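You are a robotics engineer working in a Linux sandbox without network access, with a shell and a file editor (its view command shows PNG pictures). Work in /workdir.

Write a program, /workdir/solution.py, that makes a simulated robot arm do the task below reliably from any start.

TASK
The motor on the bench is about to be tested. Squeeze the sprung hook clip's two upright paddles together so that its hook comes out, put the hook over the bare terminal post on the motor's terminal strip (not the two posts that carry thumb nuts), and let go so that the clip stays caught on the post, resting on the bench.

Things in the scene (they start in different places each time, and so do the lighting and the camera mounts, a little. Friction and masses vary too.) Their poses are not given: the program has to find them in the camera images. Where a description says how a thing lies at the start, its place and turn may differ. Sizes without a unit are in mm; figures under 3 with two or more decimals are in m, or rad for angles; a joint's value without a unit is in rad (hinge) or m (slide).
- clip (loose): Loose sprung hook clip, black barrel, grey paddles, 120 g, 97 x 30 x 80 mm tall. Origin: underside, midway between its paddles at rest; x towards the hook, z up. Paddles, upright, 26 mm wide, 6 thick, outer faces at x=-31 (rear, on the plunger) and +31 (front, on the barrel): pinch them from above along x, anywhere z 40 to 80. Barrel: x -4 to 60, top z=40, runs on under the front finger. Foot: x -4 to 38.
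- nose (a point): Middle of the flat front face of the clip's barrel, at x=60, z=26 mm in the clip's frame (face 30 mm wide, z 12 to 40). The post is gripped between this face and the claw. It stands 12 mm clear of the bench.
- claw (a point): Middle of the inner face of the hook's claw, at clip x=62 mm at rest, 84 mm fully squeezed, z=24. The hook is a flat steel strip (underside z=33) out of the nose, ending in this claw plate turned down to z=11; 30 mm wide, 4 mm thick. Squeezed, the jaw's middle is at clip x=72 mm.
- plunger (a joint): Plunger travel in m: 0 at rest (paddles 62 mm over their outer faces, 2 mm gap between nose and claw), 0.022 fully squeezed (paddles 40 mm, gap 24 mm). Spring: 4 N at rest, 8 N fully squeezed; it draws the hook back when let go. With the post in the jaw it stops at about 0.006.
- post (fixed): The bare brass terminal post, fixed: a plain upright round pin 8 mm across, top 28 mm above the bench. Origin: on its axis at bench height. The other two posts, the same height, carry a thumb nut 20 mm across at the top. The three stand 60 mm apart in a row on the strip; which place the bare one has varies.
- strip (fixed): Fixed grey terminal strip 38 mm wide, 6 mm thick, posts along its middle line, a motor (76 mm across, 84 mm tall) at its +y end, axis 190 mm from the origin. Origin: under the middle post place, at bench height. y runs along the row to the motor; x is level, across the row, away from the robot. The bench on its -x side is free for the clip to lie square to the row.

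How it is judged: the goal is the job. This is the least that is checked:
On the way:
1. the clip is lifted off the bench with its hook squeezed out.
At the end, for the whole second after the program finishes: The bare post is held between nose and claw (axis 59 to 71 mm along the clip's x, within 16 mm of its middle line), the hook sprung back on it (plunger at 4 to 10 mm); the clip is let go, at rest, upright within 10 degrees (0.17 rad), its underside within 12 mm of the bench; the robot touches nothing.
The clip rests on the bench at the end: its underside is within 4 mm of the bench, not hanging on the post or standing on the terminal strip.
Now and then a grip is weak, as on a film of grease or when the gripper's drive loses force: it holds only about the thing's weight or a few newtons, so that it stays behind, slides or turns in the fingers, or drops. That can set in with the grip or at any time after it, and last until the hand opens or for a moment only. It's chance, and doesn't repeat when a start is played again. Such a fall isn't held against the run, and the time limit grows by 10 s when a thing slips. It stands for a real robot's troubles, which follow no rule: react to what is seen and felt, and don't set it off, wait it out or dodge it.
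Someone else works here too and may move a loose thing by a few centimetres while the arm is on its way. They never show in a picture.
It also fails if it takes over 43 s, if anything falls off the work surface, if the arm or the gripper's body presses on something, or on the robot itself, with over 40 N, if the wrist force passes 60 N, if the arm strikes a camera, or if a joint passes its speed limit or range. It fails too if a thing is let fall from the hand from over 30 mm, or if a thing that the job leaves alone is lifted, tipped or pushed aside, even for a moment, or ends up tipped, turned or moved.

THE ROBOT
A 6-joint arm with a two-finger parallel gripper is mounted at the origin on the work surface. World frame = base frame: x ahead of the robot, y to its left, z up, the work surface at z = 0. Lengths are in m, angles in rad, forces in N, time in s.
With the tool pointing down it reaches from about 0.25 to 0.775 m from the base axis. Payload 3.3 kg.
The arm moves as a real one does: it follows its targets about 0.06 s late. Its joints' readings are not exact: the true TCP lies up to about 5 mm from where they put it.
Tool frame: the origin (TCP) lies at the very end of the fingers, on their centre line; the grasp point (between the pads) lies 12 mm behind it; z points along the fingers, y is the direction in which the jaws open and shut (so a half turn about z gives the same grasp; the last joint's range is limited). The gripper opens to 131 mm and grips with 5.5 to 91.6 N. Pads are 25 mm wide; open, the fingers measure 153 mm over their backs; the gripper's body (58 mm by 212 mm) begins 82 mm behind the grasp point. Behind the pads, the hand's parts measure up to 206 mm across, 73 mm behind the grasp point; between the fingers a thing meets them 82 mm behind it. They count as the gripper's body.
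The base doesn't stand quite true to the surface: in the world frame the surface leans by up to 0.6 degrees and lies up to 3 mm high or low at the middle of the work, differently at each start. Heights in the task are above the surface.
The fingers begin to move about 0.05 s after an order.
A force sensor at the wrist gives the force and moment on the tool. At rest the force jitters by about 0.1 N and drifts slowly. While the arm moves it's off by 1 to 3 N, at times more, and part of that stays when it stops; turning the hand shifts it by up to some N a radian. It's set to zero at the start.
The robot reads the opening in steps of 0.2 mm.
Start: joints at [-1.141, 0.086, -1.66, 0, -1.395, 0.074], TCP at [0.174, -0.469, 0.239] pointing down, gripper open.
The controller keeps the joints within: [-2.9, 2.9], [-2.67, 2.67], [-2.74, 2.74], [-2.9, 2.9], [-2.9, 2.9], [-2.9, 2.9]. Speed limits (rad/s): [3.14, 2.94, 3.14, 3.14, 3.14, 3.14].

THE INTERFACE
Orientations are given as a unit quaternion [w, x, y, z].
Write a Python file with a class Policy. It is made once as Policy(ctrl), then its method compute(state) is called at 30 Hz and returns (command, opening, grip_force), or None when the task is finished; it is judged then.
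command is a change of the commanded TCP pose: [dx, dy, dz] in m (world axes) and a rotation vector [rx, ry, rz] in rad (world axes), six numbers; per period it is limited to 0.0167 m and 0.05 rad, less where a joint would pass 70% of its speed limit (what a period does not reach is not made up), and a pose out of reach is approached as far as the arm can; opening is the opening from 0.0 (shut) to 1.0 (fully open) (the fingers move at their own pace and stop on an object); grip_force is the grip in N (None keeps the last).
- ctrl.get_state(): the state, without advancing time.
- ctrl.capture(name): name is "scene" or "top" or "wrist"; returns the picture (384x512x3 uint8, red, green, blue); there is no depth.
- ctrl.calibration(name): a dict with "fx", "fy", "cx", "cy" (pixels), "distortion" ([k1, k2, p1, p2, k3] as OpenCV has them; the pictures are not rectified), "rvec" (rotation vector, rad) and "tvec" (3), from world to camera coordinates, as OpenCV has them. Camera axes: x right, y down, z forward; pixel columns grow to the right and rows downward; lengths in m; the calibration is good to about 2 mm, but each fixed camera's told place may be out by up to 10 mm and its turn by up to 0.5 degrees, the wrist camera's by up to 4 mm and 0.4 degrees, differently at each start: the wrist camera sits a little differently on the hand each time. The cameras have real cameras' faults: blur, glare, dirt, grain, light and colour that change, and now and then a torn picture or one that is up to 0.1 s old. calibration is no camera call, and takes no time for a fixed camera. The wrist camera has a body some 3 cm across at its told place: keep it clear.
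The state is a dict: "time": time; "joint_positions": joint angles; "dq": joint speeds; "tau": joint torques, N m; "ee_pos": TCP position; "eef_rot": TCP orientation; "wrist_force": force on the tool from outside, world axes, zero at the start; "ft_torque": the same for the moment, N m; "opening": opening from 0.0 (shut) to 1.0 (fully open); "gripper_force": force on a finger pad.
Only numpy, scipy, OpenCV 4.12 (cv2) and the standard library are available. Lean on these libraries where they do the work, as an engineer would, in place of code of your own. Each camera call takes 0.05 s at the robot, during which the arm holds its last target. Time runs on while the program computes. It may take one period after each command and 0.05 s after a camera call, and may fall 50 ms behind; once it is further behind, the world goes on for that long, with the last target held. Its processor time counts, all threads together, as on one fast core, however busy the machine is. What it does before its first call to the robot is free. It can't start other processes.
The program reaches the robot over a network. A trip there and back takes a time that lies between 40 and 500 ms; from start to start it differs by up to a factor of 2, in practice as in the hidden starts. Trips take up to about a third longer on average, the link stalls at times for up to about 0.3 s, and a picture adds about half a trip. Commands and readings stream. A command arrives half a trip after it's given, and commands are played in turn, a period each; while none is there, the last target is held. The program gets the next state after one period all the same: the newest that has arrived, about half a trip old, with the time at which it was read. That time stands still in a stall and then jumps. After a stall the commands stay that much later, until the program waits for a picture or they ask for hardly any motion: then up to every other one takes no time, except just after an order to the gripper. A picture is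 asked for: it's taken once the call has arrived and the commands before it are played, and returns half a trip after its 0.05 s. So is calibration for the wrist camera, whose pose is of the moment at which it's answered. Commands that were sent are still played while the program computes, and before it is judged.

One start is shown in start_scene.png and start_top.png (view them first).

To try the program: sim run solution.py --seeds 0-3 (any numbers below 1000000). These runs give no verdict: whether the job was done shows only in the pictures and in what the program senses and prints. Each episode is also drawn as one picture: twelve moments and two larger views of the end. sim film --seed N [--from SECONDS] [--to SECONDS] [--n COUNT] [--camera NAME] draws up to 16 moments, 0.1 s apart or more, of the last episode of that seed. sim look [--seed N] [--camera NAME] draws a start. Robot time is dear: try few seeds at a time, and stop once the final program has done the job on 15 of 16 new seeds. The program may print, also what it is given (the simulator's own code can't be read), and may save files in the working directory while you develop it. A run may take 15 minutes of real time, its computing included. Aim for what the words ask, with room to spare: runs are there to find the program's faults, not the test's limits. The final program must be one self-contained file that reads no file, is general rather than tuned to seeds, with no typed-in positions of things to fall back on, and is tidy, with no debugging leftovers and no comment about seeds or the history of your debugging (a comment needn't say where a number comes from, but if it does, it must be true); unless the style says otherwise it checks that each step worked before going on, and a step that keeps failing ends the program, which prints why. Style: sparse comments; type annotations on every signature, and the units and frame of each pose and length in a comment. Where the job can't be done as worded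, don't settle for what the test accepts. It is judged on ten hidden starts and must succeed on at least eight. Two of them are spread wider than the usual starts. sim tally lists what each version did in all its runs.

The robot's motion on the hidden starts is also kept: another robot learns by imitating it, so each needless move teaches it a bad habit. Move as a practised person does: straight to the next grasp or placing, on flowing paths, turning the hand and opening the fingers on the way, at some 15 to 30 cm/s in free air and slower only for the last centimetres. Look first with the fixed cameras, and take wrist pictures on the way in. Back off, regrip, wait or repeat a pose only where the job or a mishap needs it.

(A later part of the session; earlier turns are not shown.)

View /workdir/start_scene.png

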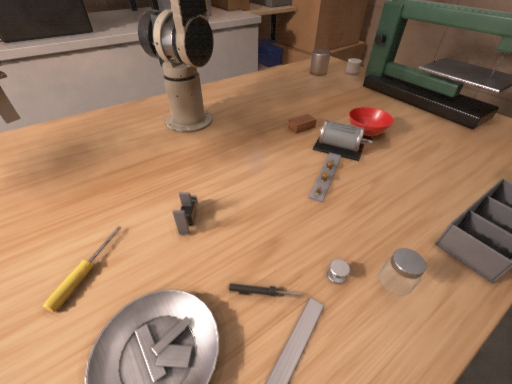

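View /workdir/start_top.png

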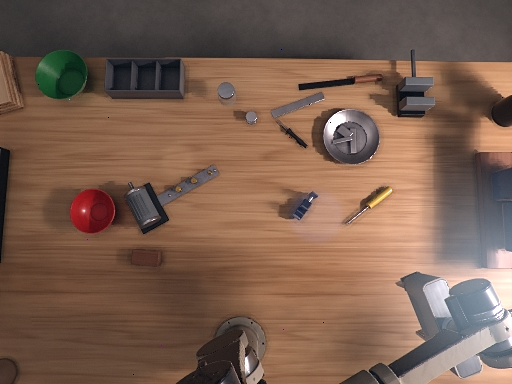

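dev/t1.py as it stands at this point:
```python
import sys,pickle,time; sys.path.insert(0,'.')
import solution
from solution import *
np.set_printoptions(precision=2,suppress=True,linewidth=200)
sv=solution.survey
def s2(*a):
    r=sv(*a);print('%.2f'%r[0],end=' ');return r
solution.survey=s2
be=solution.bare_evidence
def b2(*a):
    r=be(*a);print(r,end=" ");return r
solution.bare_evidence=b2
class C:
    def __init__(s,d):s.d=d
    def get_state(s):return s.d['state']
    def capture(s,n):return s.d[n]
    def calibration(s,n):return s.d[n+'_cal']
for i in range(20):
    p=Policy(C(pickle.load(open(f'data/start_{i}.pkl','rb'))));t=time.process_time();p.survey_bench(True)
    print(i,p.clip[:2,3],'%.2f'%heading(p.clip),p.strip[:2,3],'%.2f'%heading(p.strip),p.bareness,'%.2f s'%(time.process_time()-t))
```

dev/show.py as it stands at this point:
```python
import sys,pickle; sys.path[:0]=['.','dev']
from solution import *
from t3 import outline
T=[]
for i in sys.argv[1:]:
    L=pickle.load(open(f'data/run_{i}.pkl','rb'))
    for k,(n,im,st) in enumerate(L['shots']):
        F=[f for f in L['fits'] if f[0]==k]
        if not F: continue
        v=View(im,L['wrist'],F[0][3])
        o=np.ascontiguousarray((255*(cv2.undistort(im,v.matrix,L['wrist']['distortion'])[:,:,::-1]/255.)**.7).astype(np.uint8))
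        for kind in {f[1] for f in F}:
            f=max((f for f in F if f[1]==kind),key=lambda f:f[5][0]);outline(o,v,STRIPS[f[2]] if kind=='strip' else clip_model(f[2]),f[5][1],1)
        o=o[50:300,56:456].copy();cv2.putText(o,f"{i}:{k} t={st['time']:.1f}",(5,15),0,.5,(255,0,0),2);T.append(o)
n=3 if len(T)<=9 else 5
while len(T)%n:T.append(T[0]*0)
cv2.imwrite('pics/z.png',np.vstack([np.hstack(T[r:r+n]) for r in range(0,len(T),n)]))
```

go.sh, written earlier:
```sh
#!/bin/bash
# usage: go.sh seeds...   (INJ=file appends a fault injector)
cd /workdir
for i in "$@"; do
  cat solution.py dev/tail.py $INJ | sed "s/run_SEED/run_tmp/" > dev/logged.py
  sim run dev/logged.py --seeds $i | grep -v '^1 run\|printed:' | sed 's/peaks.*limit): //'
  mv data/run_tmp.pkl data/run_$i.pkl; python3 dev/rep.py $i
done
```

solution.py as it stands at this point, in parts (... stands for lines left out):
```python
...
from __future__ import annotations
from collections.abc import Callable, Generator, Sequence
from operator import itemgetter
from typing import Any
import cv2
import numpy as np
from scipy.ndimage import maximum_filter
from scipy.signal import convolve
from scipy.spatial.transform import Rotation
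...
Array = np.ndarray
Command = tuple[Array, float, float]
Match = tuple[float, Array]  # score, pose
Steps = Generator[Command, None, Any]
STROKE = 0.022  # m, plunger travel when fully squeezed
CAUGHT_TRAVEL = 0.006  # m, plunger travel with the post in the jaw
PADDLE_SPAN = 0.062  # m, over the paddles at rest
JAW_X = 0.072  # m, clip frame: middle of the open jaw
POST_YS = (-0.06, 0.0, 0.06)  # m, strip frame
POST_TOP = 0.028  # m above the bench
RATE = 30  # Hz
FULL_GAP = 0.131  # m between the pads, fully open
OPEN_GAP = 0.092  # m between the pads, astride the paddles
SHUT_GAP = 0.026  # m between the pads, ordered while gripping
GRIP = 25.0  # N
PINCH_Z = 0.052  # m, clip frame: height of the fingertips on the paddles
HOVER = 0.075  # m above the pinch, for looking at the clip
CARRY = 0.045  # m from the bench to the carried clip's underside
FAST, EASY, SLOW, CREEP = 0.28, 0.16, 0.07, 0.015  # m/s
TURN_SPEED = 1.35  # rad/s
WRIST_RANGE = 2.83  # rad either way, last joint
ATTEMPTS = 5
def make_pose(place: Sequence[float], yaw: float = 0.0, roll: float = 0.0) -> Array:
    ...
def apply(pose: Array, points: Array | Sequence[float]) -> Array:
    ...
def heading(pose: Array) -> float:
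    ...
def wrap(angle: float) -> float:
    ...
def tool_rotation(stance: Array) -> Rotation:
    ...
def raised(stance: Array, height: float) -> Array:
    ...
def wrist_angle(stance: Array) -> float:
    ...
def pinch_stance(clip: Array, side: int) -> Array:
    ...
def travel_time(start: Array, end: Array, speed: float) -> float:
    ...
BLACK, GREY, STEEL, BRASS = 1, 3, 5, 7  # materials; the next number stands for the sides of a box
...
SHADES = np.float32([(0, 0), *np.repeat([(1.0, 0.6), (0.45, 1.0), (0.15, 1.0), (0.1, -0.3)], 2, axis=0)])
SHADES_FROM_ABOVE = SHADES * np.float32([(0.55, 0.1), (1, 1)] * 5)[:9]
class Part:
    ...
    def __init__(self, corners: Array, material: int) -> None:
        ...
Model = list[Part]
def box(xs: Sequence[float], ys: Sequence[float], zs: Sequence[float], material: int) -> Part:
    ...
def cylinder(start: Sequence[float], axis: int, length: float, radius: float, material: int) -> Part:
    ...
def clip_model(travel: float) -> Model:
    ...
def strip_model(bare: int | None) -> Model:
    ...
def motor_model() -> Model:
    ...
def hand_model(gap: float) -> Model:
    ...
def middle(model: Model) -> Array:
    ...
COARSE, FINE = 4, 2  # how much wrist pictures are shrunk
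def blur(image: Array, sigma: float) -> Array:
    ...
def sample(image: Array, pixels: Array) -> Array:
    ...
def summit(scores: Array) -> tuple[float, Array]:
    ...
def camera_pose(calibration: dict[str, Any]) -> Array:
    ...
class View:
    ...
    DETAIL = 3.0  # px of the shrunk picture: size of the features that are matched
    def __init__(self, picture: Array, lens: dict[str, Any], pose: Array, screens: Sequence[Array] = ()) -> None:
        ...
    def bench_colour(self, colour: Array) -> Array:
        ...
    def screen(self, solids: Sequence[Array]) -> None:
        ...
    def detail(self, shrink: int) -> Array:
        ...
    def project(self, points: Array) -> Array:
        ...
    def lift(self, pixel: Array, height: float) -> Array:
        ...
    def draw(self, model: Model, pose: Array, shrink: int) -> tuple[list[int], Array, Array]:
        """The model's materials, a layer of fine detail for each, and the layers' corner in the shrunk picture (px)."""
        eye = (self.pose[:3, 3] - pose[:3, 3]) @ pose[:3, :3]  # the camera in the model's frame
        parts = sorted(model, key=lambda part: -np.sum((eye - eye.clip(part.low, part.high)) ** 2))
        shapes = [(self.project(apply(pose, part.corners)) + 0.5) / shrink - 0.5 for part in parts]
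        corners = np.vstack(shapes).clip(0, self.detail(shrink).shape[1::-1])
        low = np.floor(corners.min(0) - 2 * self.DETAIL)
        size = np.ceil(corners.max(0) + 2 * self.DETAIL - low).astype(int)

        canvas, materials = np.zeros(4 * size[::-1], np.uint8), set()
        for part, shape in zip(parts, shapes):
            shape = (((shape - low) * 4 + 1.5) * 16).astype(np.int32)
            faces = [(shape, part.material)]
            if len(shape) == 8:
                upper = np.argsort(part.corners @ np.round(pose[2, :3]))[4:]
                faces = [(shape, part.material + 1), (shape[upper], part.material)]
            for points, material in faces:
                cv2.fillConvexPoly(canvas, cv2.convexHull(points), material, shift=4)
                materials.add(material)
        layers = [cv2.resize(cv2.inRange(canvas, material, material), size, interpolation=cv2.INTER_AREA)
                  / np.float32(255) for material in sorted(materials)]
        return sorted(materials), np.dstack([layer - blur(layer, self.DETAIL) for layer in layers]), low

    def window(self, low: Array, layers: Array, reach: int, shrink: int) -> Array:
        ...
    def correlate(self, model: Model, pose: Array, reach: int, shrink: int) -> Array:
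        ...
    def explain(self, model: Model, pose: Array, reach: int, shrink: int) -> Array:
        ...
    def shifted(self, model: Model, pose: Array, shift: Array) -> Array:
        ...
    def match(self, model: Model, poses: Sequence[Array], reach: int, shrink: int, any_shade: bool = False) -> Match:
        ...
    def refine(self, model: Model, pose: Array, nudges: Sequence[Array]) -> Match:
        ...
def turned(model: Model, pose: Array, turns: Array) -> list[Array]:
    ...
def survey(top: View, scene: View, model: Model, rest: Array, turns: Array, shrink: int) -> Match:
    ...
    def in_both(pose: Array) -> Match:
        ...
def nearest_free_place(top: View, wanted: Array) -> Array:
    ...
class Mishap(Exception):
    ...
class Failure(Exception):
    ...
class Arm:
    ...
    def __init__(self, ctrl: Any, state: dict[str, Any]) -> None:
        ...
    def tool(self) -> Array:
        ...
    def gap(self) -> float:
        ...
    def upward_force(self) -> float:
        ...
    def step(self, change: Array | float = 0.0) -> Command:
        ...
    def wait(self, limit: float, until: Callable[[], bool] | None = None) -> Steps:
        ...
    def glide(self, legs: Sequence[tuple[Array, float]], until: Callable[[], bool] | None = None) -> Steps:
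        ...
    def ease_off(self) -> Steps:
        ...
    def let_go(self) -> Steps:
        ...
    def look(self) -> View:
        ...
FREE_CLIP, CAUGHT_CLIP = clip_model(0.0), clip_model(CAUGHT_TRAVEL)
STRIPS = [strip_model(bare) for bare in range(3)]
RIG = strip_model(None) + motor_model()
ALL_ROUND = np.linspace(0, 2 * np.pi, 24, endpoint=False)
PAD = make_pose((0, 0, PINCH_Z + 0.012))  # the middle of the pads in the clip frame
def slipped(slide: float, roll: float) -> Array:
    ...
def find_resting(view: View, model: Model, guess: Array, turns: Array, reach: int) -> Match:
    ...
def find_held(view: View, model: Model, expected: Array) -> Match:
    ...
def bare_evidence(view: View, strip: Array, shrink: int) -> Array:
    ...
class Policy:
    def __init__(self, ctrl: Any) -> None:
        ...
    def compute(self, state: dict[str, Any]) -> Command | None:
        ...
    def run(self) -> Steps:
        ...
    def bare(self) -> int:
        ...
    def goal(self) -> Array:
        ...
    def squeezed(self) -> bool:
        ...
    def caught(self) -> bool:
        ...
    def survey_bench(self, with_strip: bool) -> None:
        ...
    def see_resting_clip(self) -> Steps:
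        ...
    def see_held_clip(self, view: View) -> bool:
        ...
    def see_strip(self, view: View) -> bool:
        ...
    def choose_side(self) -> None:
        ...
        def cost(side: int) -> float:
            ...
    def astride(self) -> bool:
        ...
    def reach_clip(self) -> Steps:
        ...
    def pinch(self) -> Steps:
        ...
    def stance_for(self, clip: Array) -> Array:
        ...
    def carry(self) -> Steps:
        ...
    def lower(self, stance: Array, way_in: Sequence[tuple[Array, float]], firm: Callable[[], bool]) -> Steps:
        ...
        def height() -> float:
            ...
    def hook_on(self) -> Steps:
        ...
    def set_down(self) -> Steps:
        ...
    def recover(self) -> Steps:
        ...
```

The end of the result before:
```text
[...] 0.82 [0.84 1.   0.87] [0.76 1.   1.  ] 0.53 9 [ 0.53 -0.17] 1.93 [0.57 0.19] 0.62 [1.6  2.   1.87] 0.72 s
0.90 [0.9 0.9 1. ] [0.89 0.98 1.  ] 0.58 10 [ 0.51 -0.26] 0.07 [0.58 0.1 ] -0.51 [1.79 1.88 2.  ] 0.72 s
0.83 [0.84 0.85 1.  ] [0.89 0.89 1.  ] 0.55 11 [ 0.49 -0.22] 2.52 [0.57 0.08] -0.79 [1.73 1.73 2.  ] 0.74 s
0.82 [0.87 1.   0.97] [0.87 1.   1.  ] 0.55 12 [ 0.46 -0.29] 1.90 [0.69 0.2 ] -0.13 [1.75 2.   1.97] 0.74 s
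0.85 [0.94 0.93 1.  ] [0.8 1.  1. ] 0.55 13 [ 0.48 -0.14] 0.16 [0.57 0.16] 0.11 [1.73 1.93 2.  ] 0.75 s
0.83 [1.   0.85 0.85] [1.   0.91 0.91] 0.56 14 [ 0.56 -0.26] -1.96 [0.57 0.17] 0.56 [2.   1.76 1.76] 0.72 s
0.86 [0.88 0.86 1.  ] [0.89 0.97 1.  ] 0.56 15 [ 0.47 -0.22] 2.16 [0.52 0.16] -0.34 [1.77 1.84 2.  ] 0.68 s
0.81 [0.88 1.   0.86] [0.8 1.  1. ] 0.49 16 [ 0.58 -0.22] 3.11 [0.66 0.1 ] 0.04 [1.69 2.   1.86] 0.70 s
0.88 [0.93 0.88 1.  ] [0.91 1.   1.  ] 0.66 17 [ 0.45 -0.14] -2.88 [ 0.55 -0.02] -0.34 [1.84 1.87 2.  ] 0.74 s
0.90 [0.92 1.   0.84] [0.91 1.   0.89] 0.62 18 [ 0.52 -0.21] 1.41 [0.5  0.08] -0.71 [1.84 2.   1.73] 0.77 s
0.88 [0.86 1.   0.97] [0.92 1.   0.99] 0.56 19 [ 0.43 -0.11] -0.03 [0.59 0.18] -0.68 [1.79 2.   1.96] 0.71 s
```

```bash
cd /workdir; python3 - <<'E'
exec(open('dev/ed.py').read())
rep("key=lambda part: -np.sum((eye - eye.clip(part.low, part.high)) ** 2))","key=lambda part: (part.low[2] > 0, -np.sum((eye - eye.clip(part.low, part.high)) ** 2)))")
save()
E
OMP_NUM_THREADS=1 python3 dev/t1.py | cut -c1-48; dev/go.sh 0 4 5 6 7 8; python3 dev/show.py 0 4 5 6 7 8
```

View /workdir/pics/z.png

```text
0.90 [0.92 0.88 1.  ] [0.89 0.9  1.  ] 0.63 0 [ 
0.86 [1.   0.88 0.88] [1.  0.8 0.8] 0.57 1 [ 0.5
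0.89 [0.89 0.88 1.  ] [0.85 0.84 1.  ] 0.51 2 [ 
0.90 [1.  0.9 0.9] [1.   0.85 0.86] 0.44 3 [ 0.5
0.90 [0.9  1.   0.89] [0.87 1.   0.86] 0.61 4 [ 
0.89 [0.86 1.   0.89] [0.8  1.   0.79] 0.47 5 [ 
0.87 [0.92 1.   0.88] [0.83 1.   0.83] 0.65 6 [ 
0.89 [0.88 1.   0.88] [0.82 1.   0.81] 0.57 7 [ 
0.92 [0.86 0.87 1.  ] [0.84 0.86 1.  ] 0.67 8 [ 
0.85 [0.87 1.   0.89] [0.83 1.   0.83] 0.53 9 [ 
0.93 [0.88 0.88 1.  ] [0.88 0.87 1.  ] 0.58 10 [
0.85 [0.82 0.82 1.  ] [0.86 0.85 1.  ] 0.55 11 [
0.88 [0.86 1.   0.87] [0.77 1.   0.82] 0.55 12 [
0.89 [0.9 0.9 1. ] [0.8  0.82 1.  ] 0.55 13 [ 0.
0.89 [1.   0.87 0.86] [1.   0.79 0.79] 0.56 14 [
0.90 [0.87 0.85 1.  ] [0.88 0.87 1.  ] 0.56 15 [
0.84 [0.89 1.   0.87] [0.76 1.   0.79] 0.49 16 [
0.92 [0.9  0.89 1.  ] [0.83 0.82 1.  ] 0.66 17 [
0.91 [0.89 1.   0.87] [0.91 1.   0.92] 0.62 18 [
0.92 [0.87 1.   0.87] [0.91 1.   0.88] 0.56 19 [
seed 0: stopped at 3.27 s: the program stopped with an error, or used up its computing time (3.27 s, 0.68 s of it while the program computed)
  {'wrist_N': 1.78, 'joint_speed': 0.2}
    Traceback (most recent call last):
      File "/workdir/dev/logged.py", line 760, in compute
        r=super().compute(st)
      File "/workdir/dev/logged.py", line 509, in compute
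        return next(self.steps, None)
      File "/workdir/dev/logged.py", line 519, in run
        yield from self.reach_clip()
      File "/workdir/dev/logged.py", line 623, in reach_clip
        if (yield from self.see_resting_clip()):
            ^^^^^^^^^^^^^^^^^^^^^^^^^^^^^^^^^^
      File "/workdir/dev/logged.py", line 569, in see_resting_clip
        view = yield from self.arm.look()
               ^^^^^^^^^^^^^^^^^^^^^^^^^^
      File "/workdir/dev/logged.py", line 453, in look
        return View(picture, self.lens, self.tool @ self.mount, 3, hand)
    TypeError: View.__init__() takes from 4 to 5 positional arguments but 6 were given
seed 0 drawn, picture: /workdir/pics/film_28_0.png
   survey 0.91 0.63 side 1 bare [ 91  87 100] [ 89  89 100] touch [] post in clip [-281.3  277.7]
   
seed 4: stopped at 3.68 s: the program stopped with an error, or used up its computing time (3.68 s, 0.71 s of it while the program computed)
  {'wrist_N': 2.44, 'joint_speed': 0.19}
    Traceback (most recent call last):
      File "/workdir/dev/logged.py", line 760, in compute
        r=super().compute(st)
      File "/workdir/dev/logged.py", line 509, in compute
        return next(self.steps, None)
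      File "/workdir/dev/logged.py", line 519, in run
        yield from self.reach_clip()
      File "/workdir/dev/logged.py", line 623, in reach_clip
        if (yield from self.see_resting_clip()):
            ^^^^^^^^^^^^^^^^^^^^^^^^^^^^^^^^^^
      File "/workdir/dev/logged.py", line 569, in see_resting_clip
        view = yield from self.arm.look()
               ^^^^^^^^^^^^^^^^^^^^^^^^^^
      File "/workdir/dev/logged.py", line 453, in look
        return View(picture, self.lens, self.tool @ self.mount, 3, hand)
    TypeError: View.__init__() takes from 4 to 5 positional arguments but 6 were given
seed 4 drawn, picture: /workdir/pics/film_29_4.png
   survey 0.90 0.62 side 1 bare [ 90 100  89] [ 87 100  86] touch [] post in clip [-169.7  -51.8]
   
seed 5: stopped at 3.72 s: the program stopped with an error, or used up its computing time (3.72 s, 0.68 s of it while the program computed)
  {'wrist_N': 3.89, 'joint_speed': 0.19}
    Traceback (most recent call last):
      File "/workdir/dev/logged.py", line 760, in compute
        r=super().compute(st)
      File "/workdir/dev/logged.py", line 509, in compute
        return next(self.steps, None)
      File "/workdir/dev/logged.py", line 519, in run
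        yield from self.reach_clip()
      File "/workdir/dev/logged.py", line 623, in reach_clip
        if (yield from self.see_resting_clip()):
            ^^^^^^^^^^^^^^^^^^^^^^^^^^^^^^^^^^
      File "/workdir/dev/logged.py", line 569, in see_resting_clip
        view = yield from self.arm.look()
               ^^^^^^^^^^^^^^^^^^^^^^^^^^
      File "/workdir/dev/logged.py", line 453, in look
        return View(picture, self.lens, self.tool @ self.mount, 3, hand)
    TypeError: View.__init__() takes from 4 to 5 positional arguments but 6 were given
seed 5 drawn, picture: /workdir/pics/film_30_5.png
   survey 0.89 0.47 side 1 bare [ 86 100  89] [ 80 100  78] touch [] post in clip [-306.   114.9]
   
seed 6: stopped at 3.58 s: the program stopped with an error, or used up its computing time (3.58 s, 0.72 s of it while the program computed)
  {'wrist_N': 1.82, 'joint_speed': 0.22}
    Traceback (most recent call last):
      File "/workdir/dev/logged.py", line 760, in compute
        r=super().compute(st)
      File "/workdir/dev/logged.py", line 509, in compute
        return next(self.steps, None)
      File "/workdir/dev/logged.py", line 519, in run
        yield from self.reach_clip()
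      File "/workdir/dev/logged.py", line 623, in reach_clip
        if (yield from self.see_resting_clip()):
            ^^^^^^^^^^^^^^^^^^^^^^^^^^^^^^^^^^
      File "/workdir/dev/logged.py", line 569, in see_resting_clip
        view = yield from self.arm.look()
               ^^^^^^^^^^^^^^^^^^^^^^^^^^
      File "/workdir/dev/logged.py", line 453, in look
        return View(picture, self.lens, self.tool @ self.mount, 3, hand)
    TypeError: View.__init__() takes from 4 to 5 positional arguments but 6 were given
seed 6 drawn, picture: /workdir/pics/film_31_6.png
   survey 0.88 0.64 side 1 bare [ 90 100  89] [ 82 100  81] touch [] post in clip [-86.9 -26.5]
   
seed 7: stopped at 3.52 s: the program stopped with an error, or used up its computing time (3.52 s, 0.71 s of it while the program computed)
  {'wrist_N': 3.29, 'joint_speed': 0.19}
    Traceback (most recent call last):
      File "/workdir/dev/logged.py", line 760, in compute
        r=super().compute(st)
      File "/workdir/dev/logged.py", line 509, in compute
        return next(self.steps, None)
      File "/workdir/dev/logged.py", line 519, in run
        yield from self.reach_clip()
      File "/workdir/dev/logged.py", line 623, in reach_clip
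        if (yield from self.see_resting_clip()):
            ^^^^^^^^^^^^^^^^^^^^^^^^^^^^^^^^^^
      File "/workdir/dev/logged.py", line 569, in see_resting_clip
        view = yield from self.arm.look()
               ^^^^^^^^^^^^^^^^^^^^^^^^^^
      File "/workdir/dev/logged.py", line 453, in look
        return View(picture, self.lens, self.tool @ self.mount, 3, hand)
    TypeError: View.__init__() takes from 4 to 5 positional arguments but 6 were given
seed 7 drawn, picture: /workdir/pics/film_32_7.png
   survey 0.89 0.57 side -1 bare [ 87 100  87] [ 82 100  81] touch [] post in clip [224.3 -82. ]
   
seed 8: stopped at 4.12 s: the program stopped with an error, or used up its computing time (4.12 s, 0.63 s of it while the program computed)
  {'wrist_N': 4.48, 'joint_speed': 0.19}; upsets: ['clip was moved 16 mm at 3.4 s']
    Traceback (most recent call last):
      File "/workdir/dev/logged.py", line 760, in compute
        r=super().compute(st)
      File "/workdir/dev/logged.py", line 509, in compute
        return next(self.steps, None)
      File "/workdir/dev/logged.py", line 519, in run
        yield from self.reach_clip()
      File "/workdir/dev/logged.py", line 623, in reach_clip
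        if (yield from self.see_resting_clip()):
            ^^^^^^^^^^^^^^^^^^^^^^^^^^^^^^^^^^
      File "/workdir/dev/logged.py", line 569, in see_resting_clip
        view = yield from self.arm.look()
               ^^^^^^^^^^^^^^^^^^^^^^^^^^
      File "/workdir/dev/logged.py", line 453, in look
        return View(picture, self.lens, self.tool @ self.mount, 3, hand)
    TypeError: View.__init__() takes from 4 to 5 positional arguments but 6 were given
seed 8 drawn, picture: /workdir/pics/film_33_8.png
   survey 0.92 0.67 side 1 bare [ 86  86 100] [ 84  85 100] touch [] post in clip [-221.5 -200.7]
   
Traceback (most recent call last):
  File "/workdir/dev/show.py", line 17, in <module>
    cv2.imwrite('pics/z.png',np.vstack([np.hstack(T[r:r+n]) for r in range(0,len(T),n)]))
                             ~~~~~~~~~^^^^^^^^^^^^^^^^^^^^^^^^^^^^^^^^^^^^^^^^^^^^^^^^^^
ValueError: need at least one array to concatenate
```

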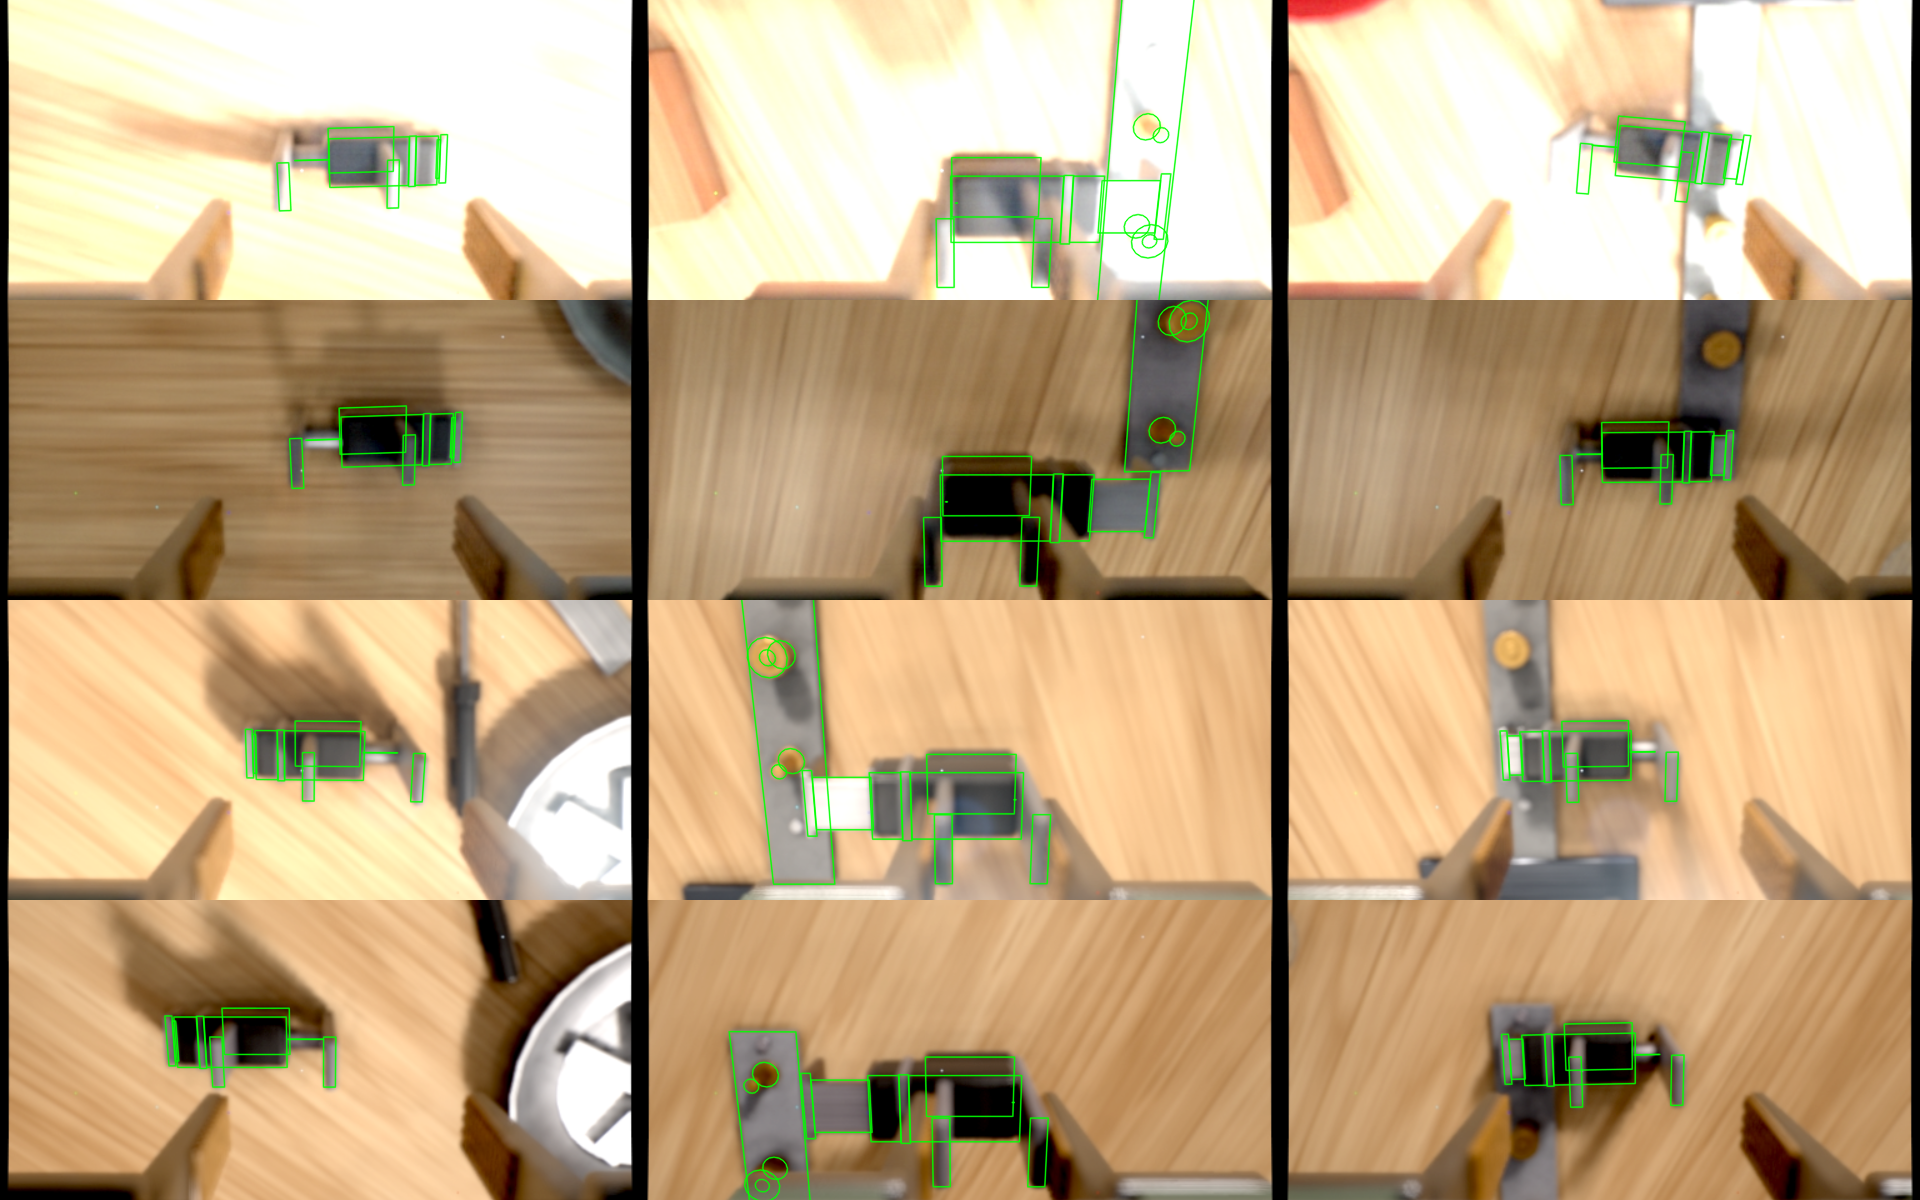

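```bash
cd /workdir; sed -i 's/self.tool @ self.mount, 3, hand)/self.tool @ self.mount, hand)/' solution.py
sed -i "s#| sed 's/peaks.\*limit): //'#| sed 's/peaks.*limit): //' | tee data/out.txt | grep -v drawn; grep -q Traceback data/out.txt \&\& exit 1#" dev/go.sh; dev/go.sh 0 4 5 6 7 8 && python3 dev/show.py 0 4 5 6 7 8
```

View /workdir/pics/z.png

```text
seed 0: ran (11.65 s, 1.06 s of it while the program computed)
  {'wrist_N': 14.21, 'joint_speed': 0.2}
    The clip is caught on the bare post.
   survey 0.91 0.63 side 1 bare [ 91  87 100] [ 89  89 100] [ 89  89 100] touch [2.5] post in clip [63.3 -1. ]
   2clip 0.47 [-2 -1  0] y-0 | 3held 0.22 [ 1 -3  0] r0 R1.01 | 3strip 0.32 [-7 -5  0] y-2 | 4clip 0.36 [ 1 -2  0] y3
seed 4: ran (12.33 s, 1.07 s of it while the program computed)
  {'wrist_N': 21.58, 'joint_speed': 0.32}
    The clip is caught on the bare post.
   survey 0.90 0.62 side 1 bare [ 90 100  89] [ 87 100  86] [ 83 100  77] touch [-0.3] post in clip [62.2 -2.6]
   2clip 0.73 [-5  6  0] y1 | 3held 0.44 [-1 -2  0] r0 R1.09 | 3strip 0.76 [0 4 0] y-0 | 4clip 0.54 [2 0 0] y3
seed 5: ran (12.58 s, 1.04 s of it while the program computed)
  {'wrist_N': 26.31, 'joint_speed': 0.25}
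    The clip is caught on the bare post.
   survey 0.89 0.47 side 1 bare [ 86 100  89] [ 80 100  78] [ 77 100  67] touch [-6.] post in clip [63.5 -2.9]
   2clip 0.65 [-3  6  0] y-0 | 3held 0.54 [ 0 -4 -9] r-3 R1.38 | 3strip 0.77 [-1  6  0] y0 | 4clip 0.63 [1 3 0] y0
seed 6: ran (12.82 s, 0.97 s of it while the program computed)
  {'wrist_N': 23.35, 'joint_speed': 0.42}
    The clip is caught on the bare post.
   survey 0.88 0.64 side 1 bare [ 90 100  89] [ 82 100  81] [ 91 100  75] touch [0.2] post in clip [63.4 -1.6]
   2clip 0.83 [-1 -7  0] y0 | 3held 0.40 [1 0 0] r0 R1.02 | 3strip 0.66 [3 2 0] y-1 | 4clip 0.57 [1 0 0] y1
seed 7: ran (11.69 s, 1.03 s of it while the program computed)
  {'wrist_N': 14.95, 'joint_speed': 0.54}
    The clip is caught on the bare post.
   survey 0.89 0.57 side -1 bare [ 87 100  87] [ 82 100  81] [ 73 100  81] touch [2.5] post in clip [64.1 -1.8]
   2clip 0.88 [ 7 -1  0] y1 | 3held 0.60 [1 0 0] r-0 R1.12 | 3strip 0.75 [1 5 0] y-1 | 4clip 0.64 [0 0 0] y1
seed 8: ran (13.72 s, 1.01 s of it while the program computed)
  {'wrist_N': 26.67, 'joint_speed': 0.37}; upsets: ['clip was moved 16 mm at 3.5 s']
    The clip is caught on the bare post.
   survey 0.92 0.67 side 1 bare [ 86  86 100] [ 84  85 100] [ 87  81 100] touch [0.] post in clip [64.1 -0.7]
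   2clip 0.75 [-26  -3   0] y-0 | 3held 0.49 [-3 -2  0] r-0 R1.00 | 3strip 0.66 [2 5 0] y-0 | 4clip 0.66 [0 2 0] y-1
```

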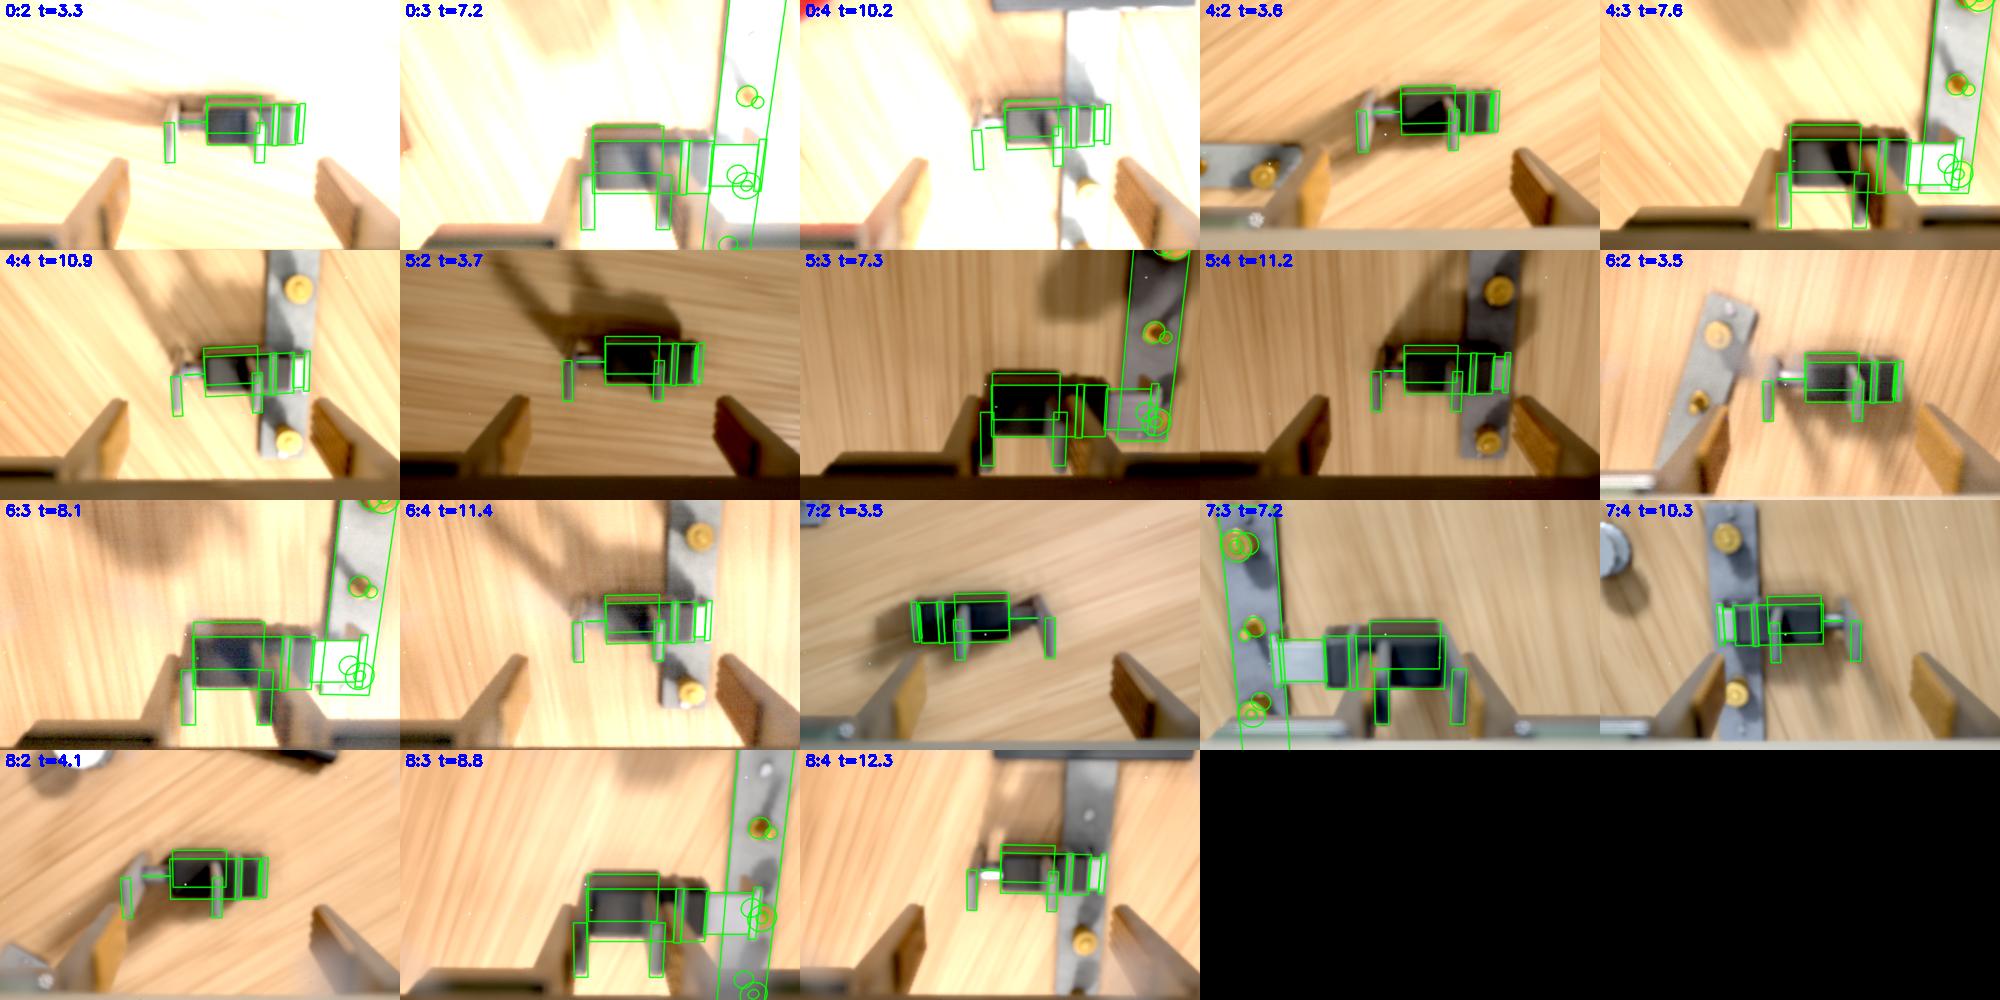

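```bash
cd /workdir; cat > dev/tl.py <<'E'
import sys,pickle,numpy as np
np.set_printoptions(precision=1,suppress=True,linewidth=200)
L=pickle.load(open(f'data/run_{sys.argv[1]}.pkl','rb'));a,b=map(float,sys.argv[2:4]);k=int(sys.argv[4])
for s,p,o in L['log'][::k]:
    if a<s['time']<b: print('%.2f'%s['time'],p[:3]*1e3,'z %.1f'%(s['ee_pos'][2]*1e3),s['wrist_force'],'%.0f %.1f %.1f'%(o*1e3,s['opening']*131,s['gripper_force']))
E
python3 dev/tl.py 8 5.3 6.8 3; echo; python3 dev/tl.py 8 9.8 11.8 2
cat > dev/inj_weak.py <<'E'
def _inj(s,r,st):
    if s.arm.ordered_gap==SHUT_GAP and s.arm.stance[2]>0.09 and not hasattr(s,'_t'): s._t=st['time']+0.5;s._on=True
    if hasattr(s,'_t') and s._on and st['time']>s._t:
        if s.arm.ordered_gap>0.07: s._on=False
        return r[0],r[1],5.5
    return r
Policy.inject=_inj
E
cat > dev/inj_drop.py <<'E'
def _inj(s,r,st):
    if s.arm.ordered_gap==SHUT_GAP and s.arm.stance[2]>0.09 and not hasattr(s,'_t'): s._t=st['time']+0.3
    if hasattr(s,'_t') and 0<st['time']-s._t<0.35: return r[0],0.52,r[2]
    return r
Policy.inject=_inj
E
INJ=dev/inj_weak.py dev/go.sh 9; INJ=dev/inj_drop.py dev/go.sh 10 13; python3 dev/show.py 9 10 13
```

View /workdir/pics/z.png

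```text
5.33 [604.5 -65.   52.2] z 58.5 [-0.3 -0.  -0.7] 92 92.0 0.0
5.43 [604.5 -65.   52. ] z 54.2 [ 0.1 -0.5 -0.4] 26 92.0 0.0
5.52 [604.5 -65.   52. ] z 52.6 [ 0.6 -0.1 -0.3] 26 92.0 0.0
5.62 [604.5 -65.   52. ] z 52.3 [ 0.4  0.3 -0. ] 26 91.8 0.0
5.73 [604.5 -65.   52. ] z 52.4 [0.4 0.4 0. ] 26 72.3 0.0
5.83 [604.5 -65.   52. ] z 52.4 [-0.3 -1.5  5.6] 26 51.4 7.3
5.92 [604.5 -65.   52.6] z 52.5 [ 1.   1.8 12.9] 26 39.2 24.9
6.03 [604.5 -65.   56.7] z 52.5 [ 0.3  1.5 13.3] 26 39.2 24.9
6.12 [604.5 -65.   66.1] z 52.5 [ 0.3  1.9 13.5] 26 39.2 24.9
6.21 [604.2 -64.6  79.2] z 52.7 [1.3 1.2 3.2] 26 39.2 24.9
6.31 [602.3 -61.6  90.3] z 56.2 [ 0.2  0.7 -3. ] 26 39.2 24.9
6.42 [597.9 -55.   96.1] z 71.4 [ 0.3 -0.1 -1.8] 26 39.2 24.9
6.53 [591.3 -45.2  97.5] z 89.0 [ 0.6 -1.8 -0.3] 26 39.2 24.9
6.62 [584.1 -34.4  97.5] z 98.0 [2.  1.2 0.5] 26 39.2 24.9
6.71 [577.  -23.6  97.5] z 101.7 [ 3.  -0.9 -0.4] 26 39.2 24.9

9.84 [493.6 190.6  60.4] z 74.8 [ 1.1  1.7 -1.2] 26 39.2 24.9
9.89 [493.6 190.6  57.7] z 72.5 [ 1.5  0.9 -0.8] 26 39.2 24.9
9.97 [493.6 190.6  55.9] z 67.4 [ 0.8  1.  -1.3] 26 39.2 24.9
10.04 [493.6 190.6  54.7] z 63.0 [ 0.9  1.6 -2. ] 26 39.2 24.9
10.11 [493.6 190.6  53.7] z 59.4 [ 0.1  1.6 -1.5] 26 39.2 24.9
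10.18 [493.6 190.6  52.7] z 57.0 [ 0.2  1.2 -1.3] 26 39.2 24.9
10.24 [493.6 190.6  51.7] z 55.6 [ 1.   1.4 -1.3] 26 39.2 24.9
10.31 [493.6 190.6  50.7] z 54.7 [ 0.9  1.4 -1.1] 26 39.2 24.9
10.38 [493.6 190.6  49.7] z 53.9 [ 1.   1.4 -1. ] 26 39.2 24.9
10.44 [493.6 190.6  48.7] z 52.9 [ 0.7  1.2 -0.8] 26 39.2 24.9
10.51 [493.6 190.6  52.5] z 52.4 [ 0.1  0.  19.7] 26 39.5 24.9
10.57 [493.6 190.6  52.5] z 52.3 [-1.6 -0.7 20.5] 42 39.5 24.9
10.64 [493.6 190.6  52.5] z 52.1 [-0.3 -0.4 27. ] 47 39.5 25.1
10.71 [493.6 190.6  52.5] z 52.1 [-2.2 -0.3 24.4] 52 39.5 25.0
10.77 [493.6 190.6  52.5] z 52.1 [-1.5 -0.  18.8] 57 39.2 25.0
10.84 [493.6 190.6  52.5] z 52.0 [-0.7  0.3  5.9] 62 43.2 6.2
10.89 [493.6 190.6  52.5] z 52.0 [-0.2  0.8  4.8] 92 46.8 5.7
10.95 [493.6 190.6  52.5] z 52.0 [-0.6  0.5  5.2] 92 51.0 4.9
11.02 [493.6 190.6  53.1] z 51.9 [-3.5 -0.6  4.4] 92 55.9 2.5
11.02 [493.6 190.6  55.4] z 51.9 [-3.5 -0.6  4.4] 92 55.9 2.5
11.02 [493.6 190.6  60.1] z 51.9 [-3.5 -0.6  4.4] 92 55.9 2.5
11.24 [493.6 190.6  67.3] z 51.9 [0.7 1.2 0. ] 92 88.5 0.0
11.31 [493.6 190.6  76.6] z 51.9 [0.7 1.3 0.1] 92 91.1 0.0
11.37 [493.6 190.6  87.1] z 51.9 [ 1.1  1.2 -0.1] 92 91.8 0.0
11.44 [493.6 190.6  97.7] z 52.0 [ 0.8  1.5 -0.6] 92 92.0 0.0
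11.49 [493.6 190.6 107.8] z 52.7 [ 1.6  1.2 -0.8] 92 92.0 0.0
11.57 [493.6 190.6 116.1] z 56.8 [ 0.3  1.3 -1.5] 92 92.0 0.0
11.63 [493.6 190.6 122.1] z 63.2 [ 0.8  1.4 -2.1] 92 92.0 0.0
11.71 [493.6 190.6 125.5] z 75.1 [ 0.2  1.  -0.7] 92 92.0 0.0
11.77 [493.6 190.6 126.8] z 85.6 [0.9 1.5 0.9] 92 92.0 0.0
seed 9: ran (16.89 s, 1.23 s of it while the program computed)
  {'wrist_N': 38.3, 'joint_speed': 0.56}; upsets: ['clip was moved 22 mm at 2.8 s']
    At 6.7 s the grip gave way.
    The clip is caught on the bare post.
   survey 0.86 0.52 side -1 bare [ 86 100  87] [ 82 100  82] [ 63 100  74] touch [-9.1 -0.7] post in clip [62.6  0.4]
   2clip 0.74 [-3 28  0] y-3 | 3held 0.66 [ 6  5 -9] r-0 R1.28 | 4clip 0.60 [ 4 -5  0] y0 | 5held 0.50 [-2  0  0] r0 R1.11 | 5strip 0.68 [-11   3   0] y0 | 6clip 0.67 [1 0 0] y0
seed 10: ran (18.41 s, 1.13 s of it while the program computed)
  {'wrist_N': 13.82, 'joint_speed': 0.47}
    At 6.4 s the grip gave way.
    The clip is caught on the bare post.
   survey 0.94 0.58 side -1 bare [ 88  87 100] [ 88  87 100] [ 83  75 100] touch [-8.1] post in clip [62.   2.3]
   2clip 0.77 [9 0 0] y-1 | 4clip 0.53 [49 52  0] y-31 | 5clip 0.80 [ 1 -2  0] y-0 | 6held 0.57 [ 3  2 -9] r-0 R1.35 | 6strip 0.74 [3 3 0] y-0 | 7clip 0.64 [ 2 -2  0] y-0
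seed 13: ran (16.98 s, 1.26 s of it while the program computed)
  {'wrist_N': 45.94, 'joint_speed': 0.4}; upsets: ['clip was moved 32 mm at 2.4 s']
    At 6.4 s the grip gave way.
    The clip is caught on the bare post.
   survey 0.88 0.56 side -1 bare [ 91  90 100] [ 80  82 100] [ 84  70 100] touch [47.5  0.4] post in clip [63.   0.9]
   2clip 0.82 [-32 -27   0] y-0 | 3held 0.03 [-7  3  0] r0 R0.54 | 4clip 0.73 [47 25  0] y-24 | 5held 0.48 [-2  1  0] r-0 R1.12 | 5strip 0.77 [-15  -6   0] y-1 | 6clip 0.71 [ 1 -1  0] y0
```

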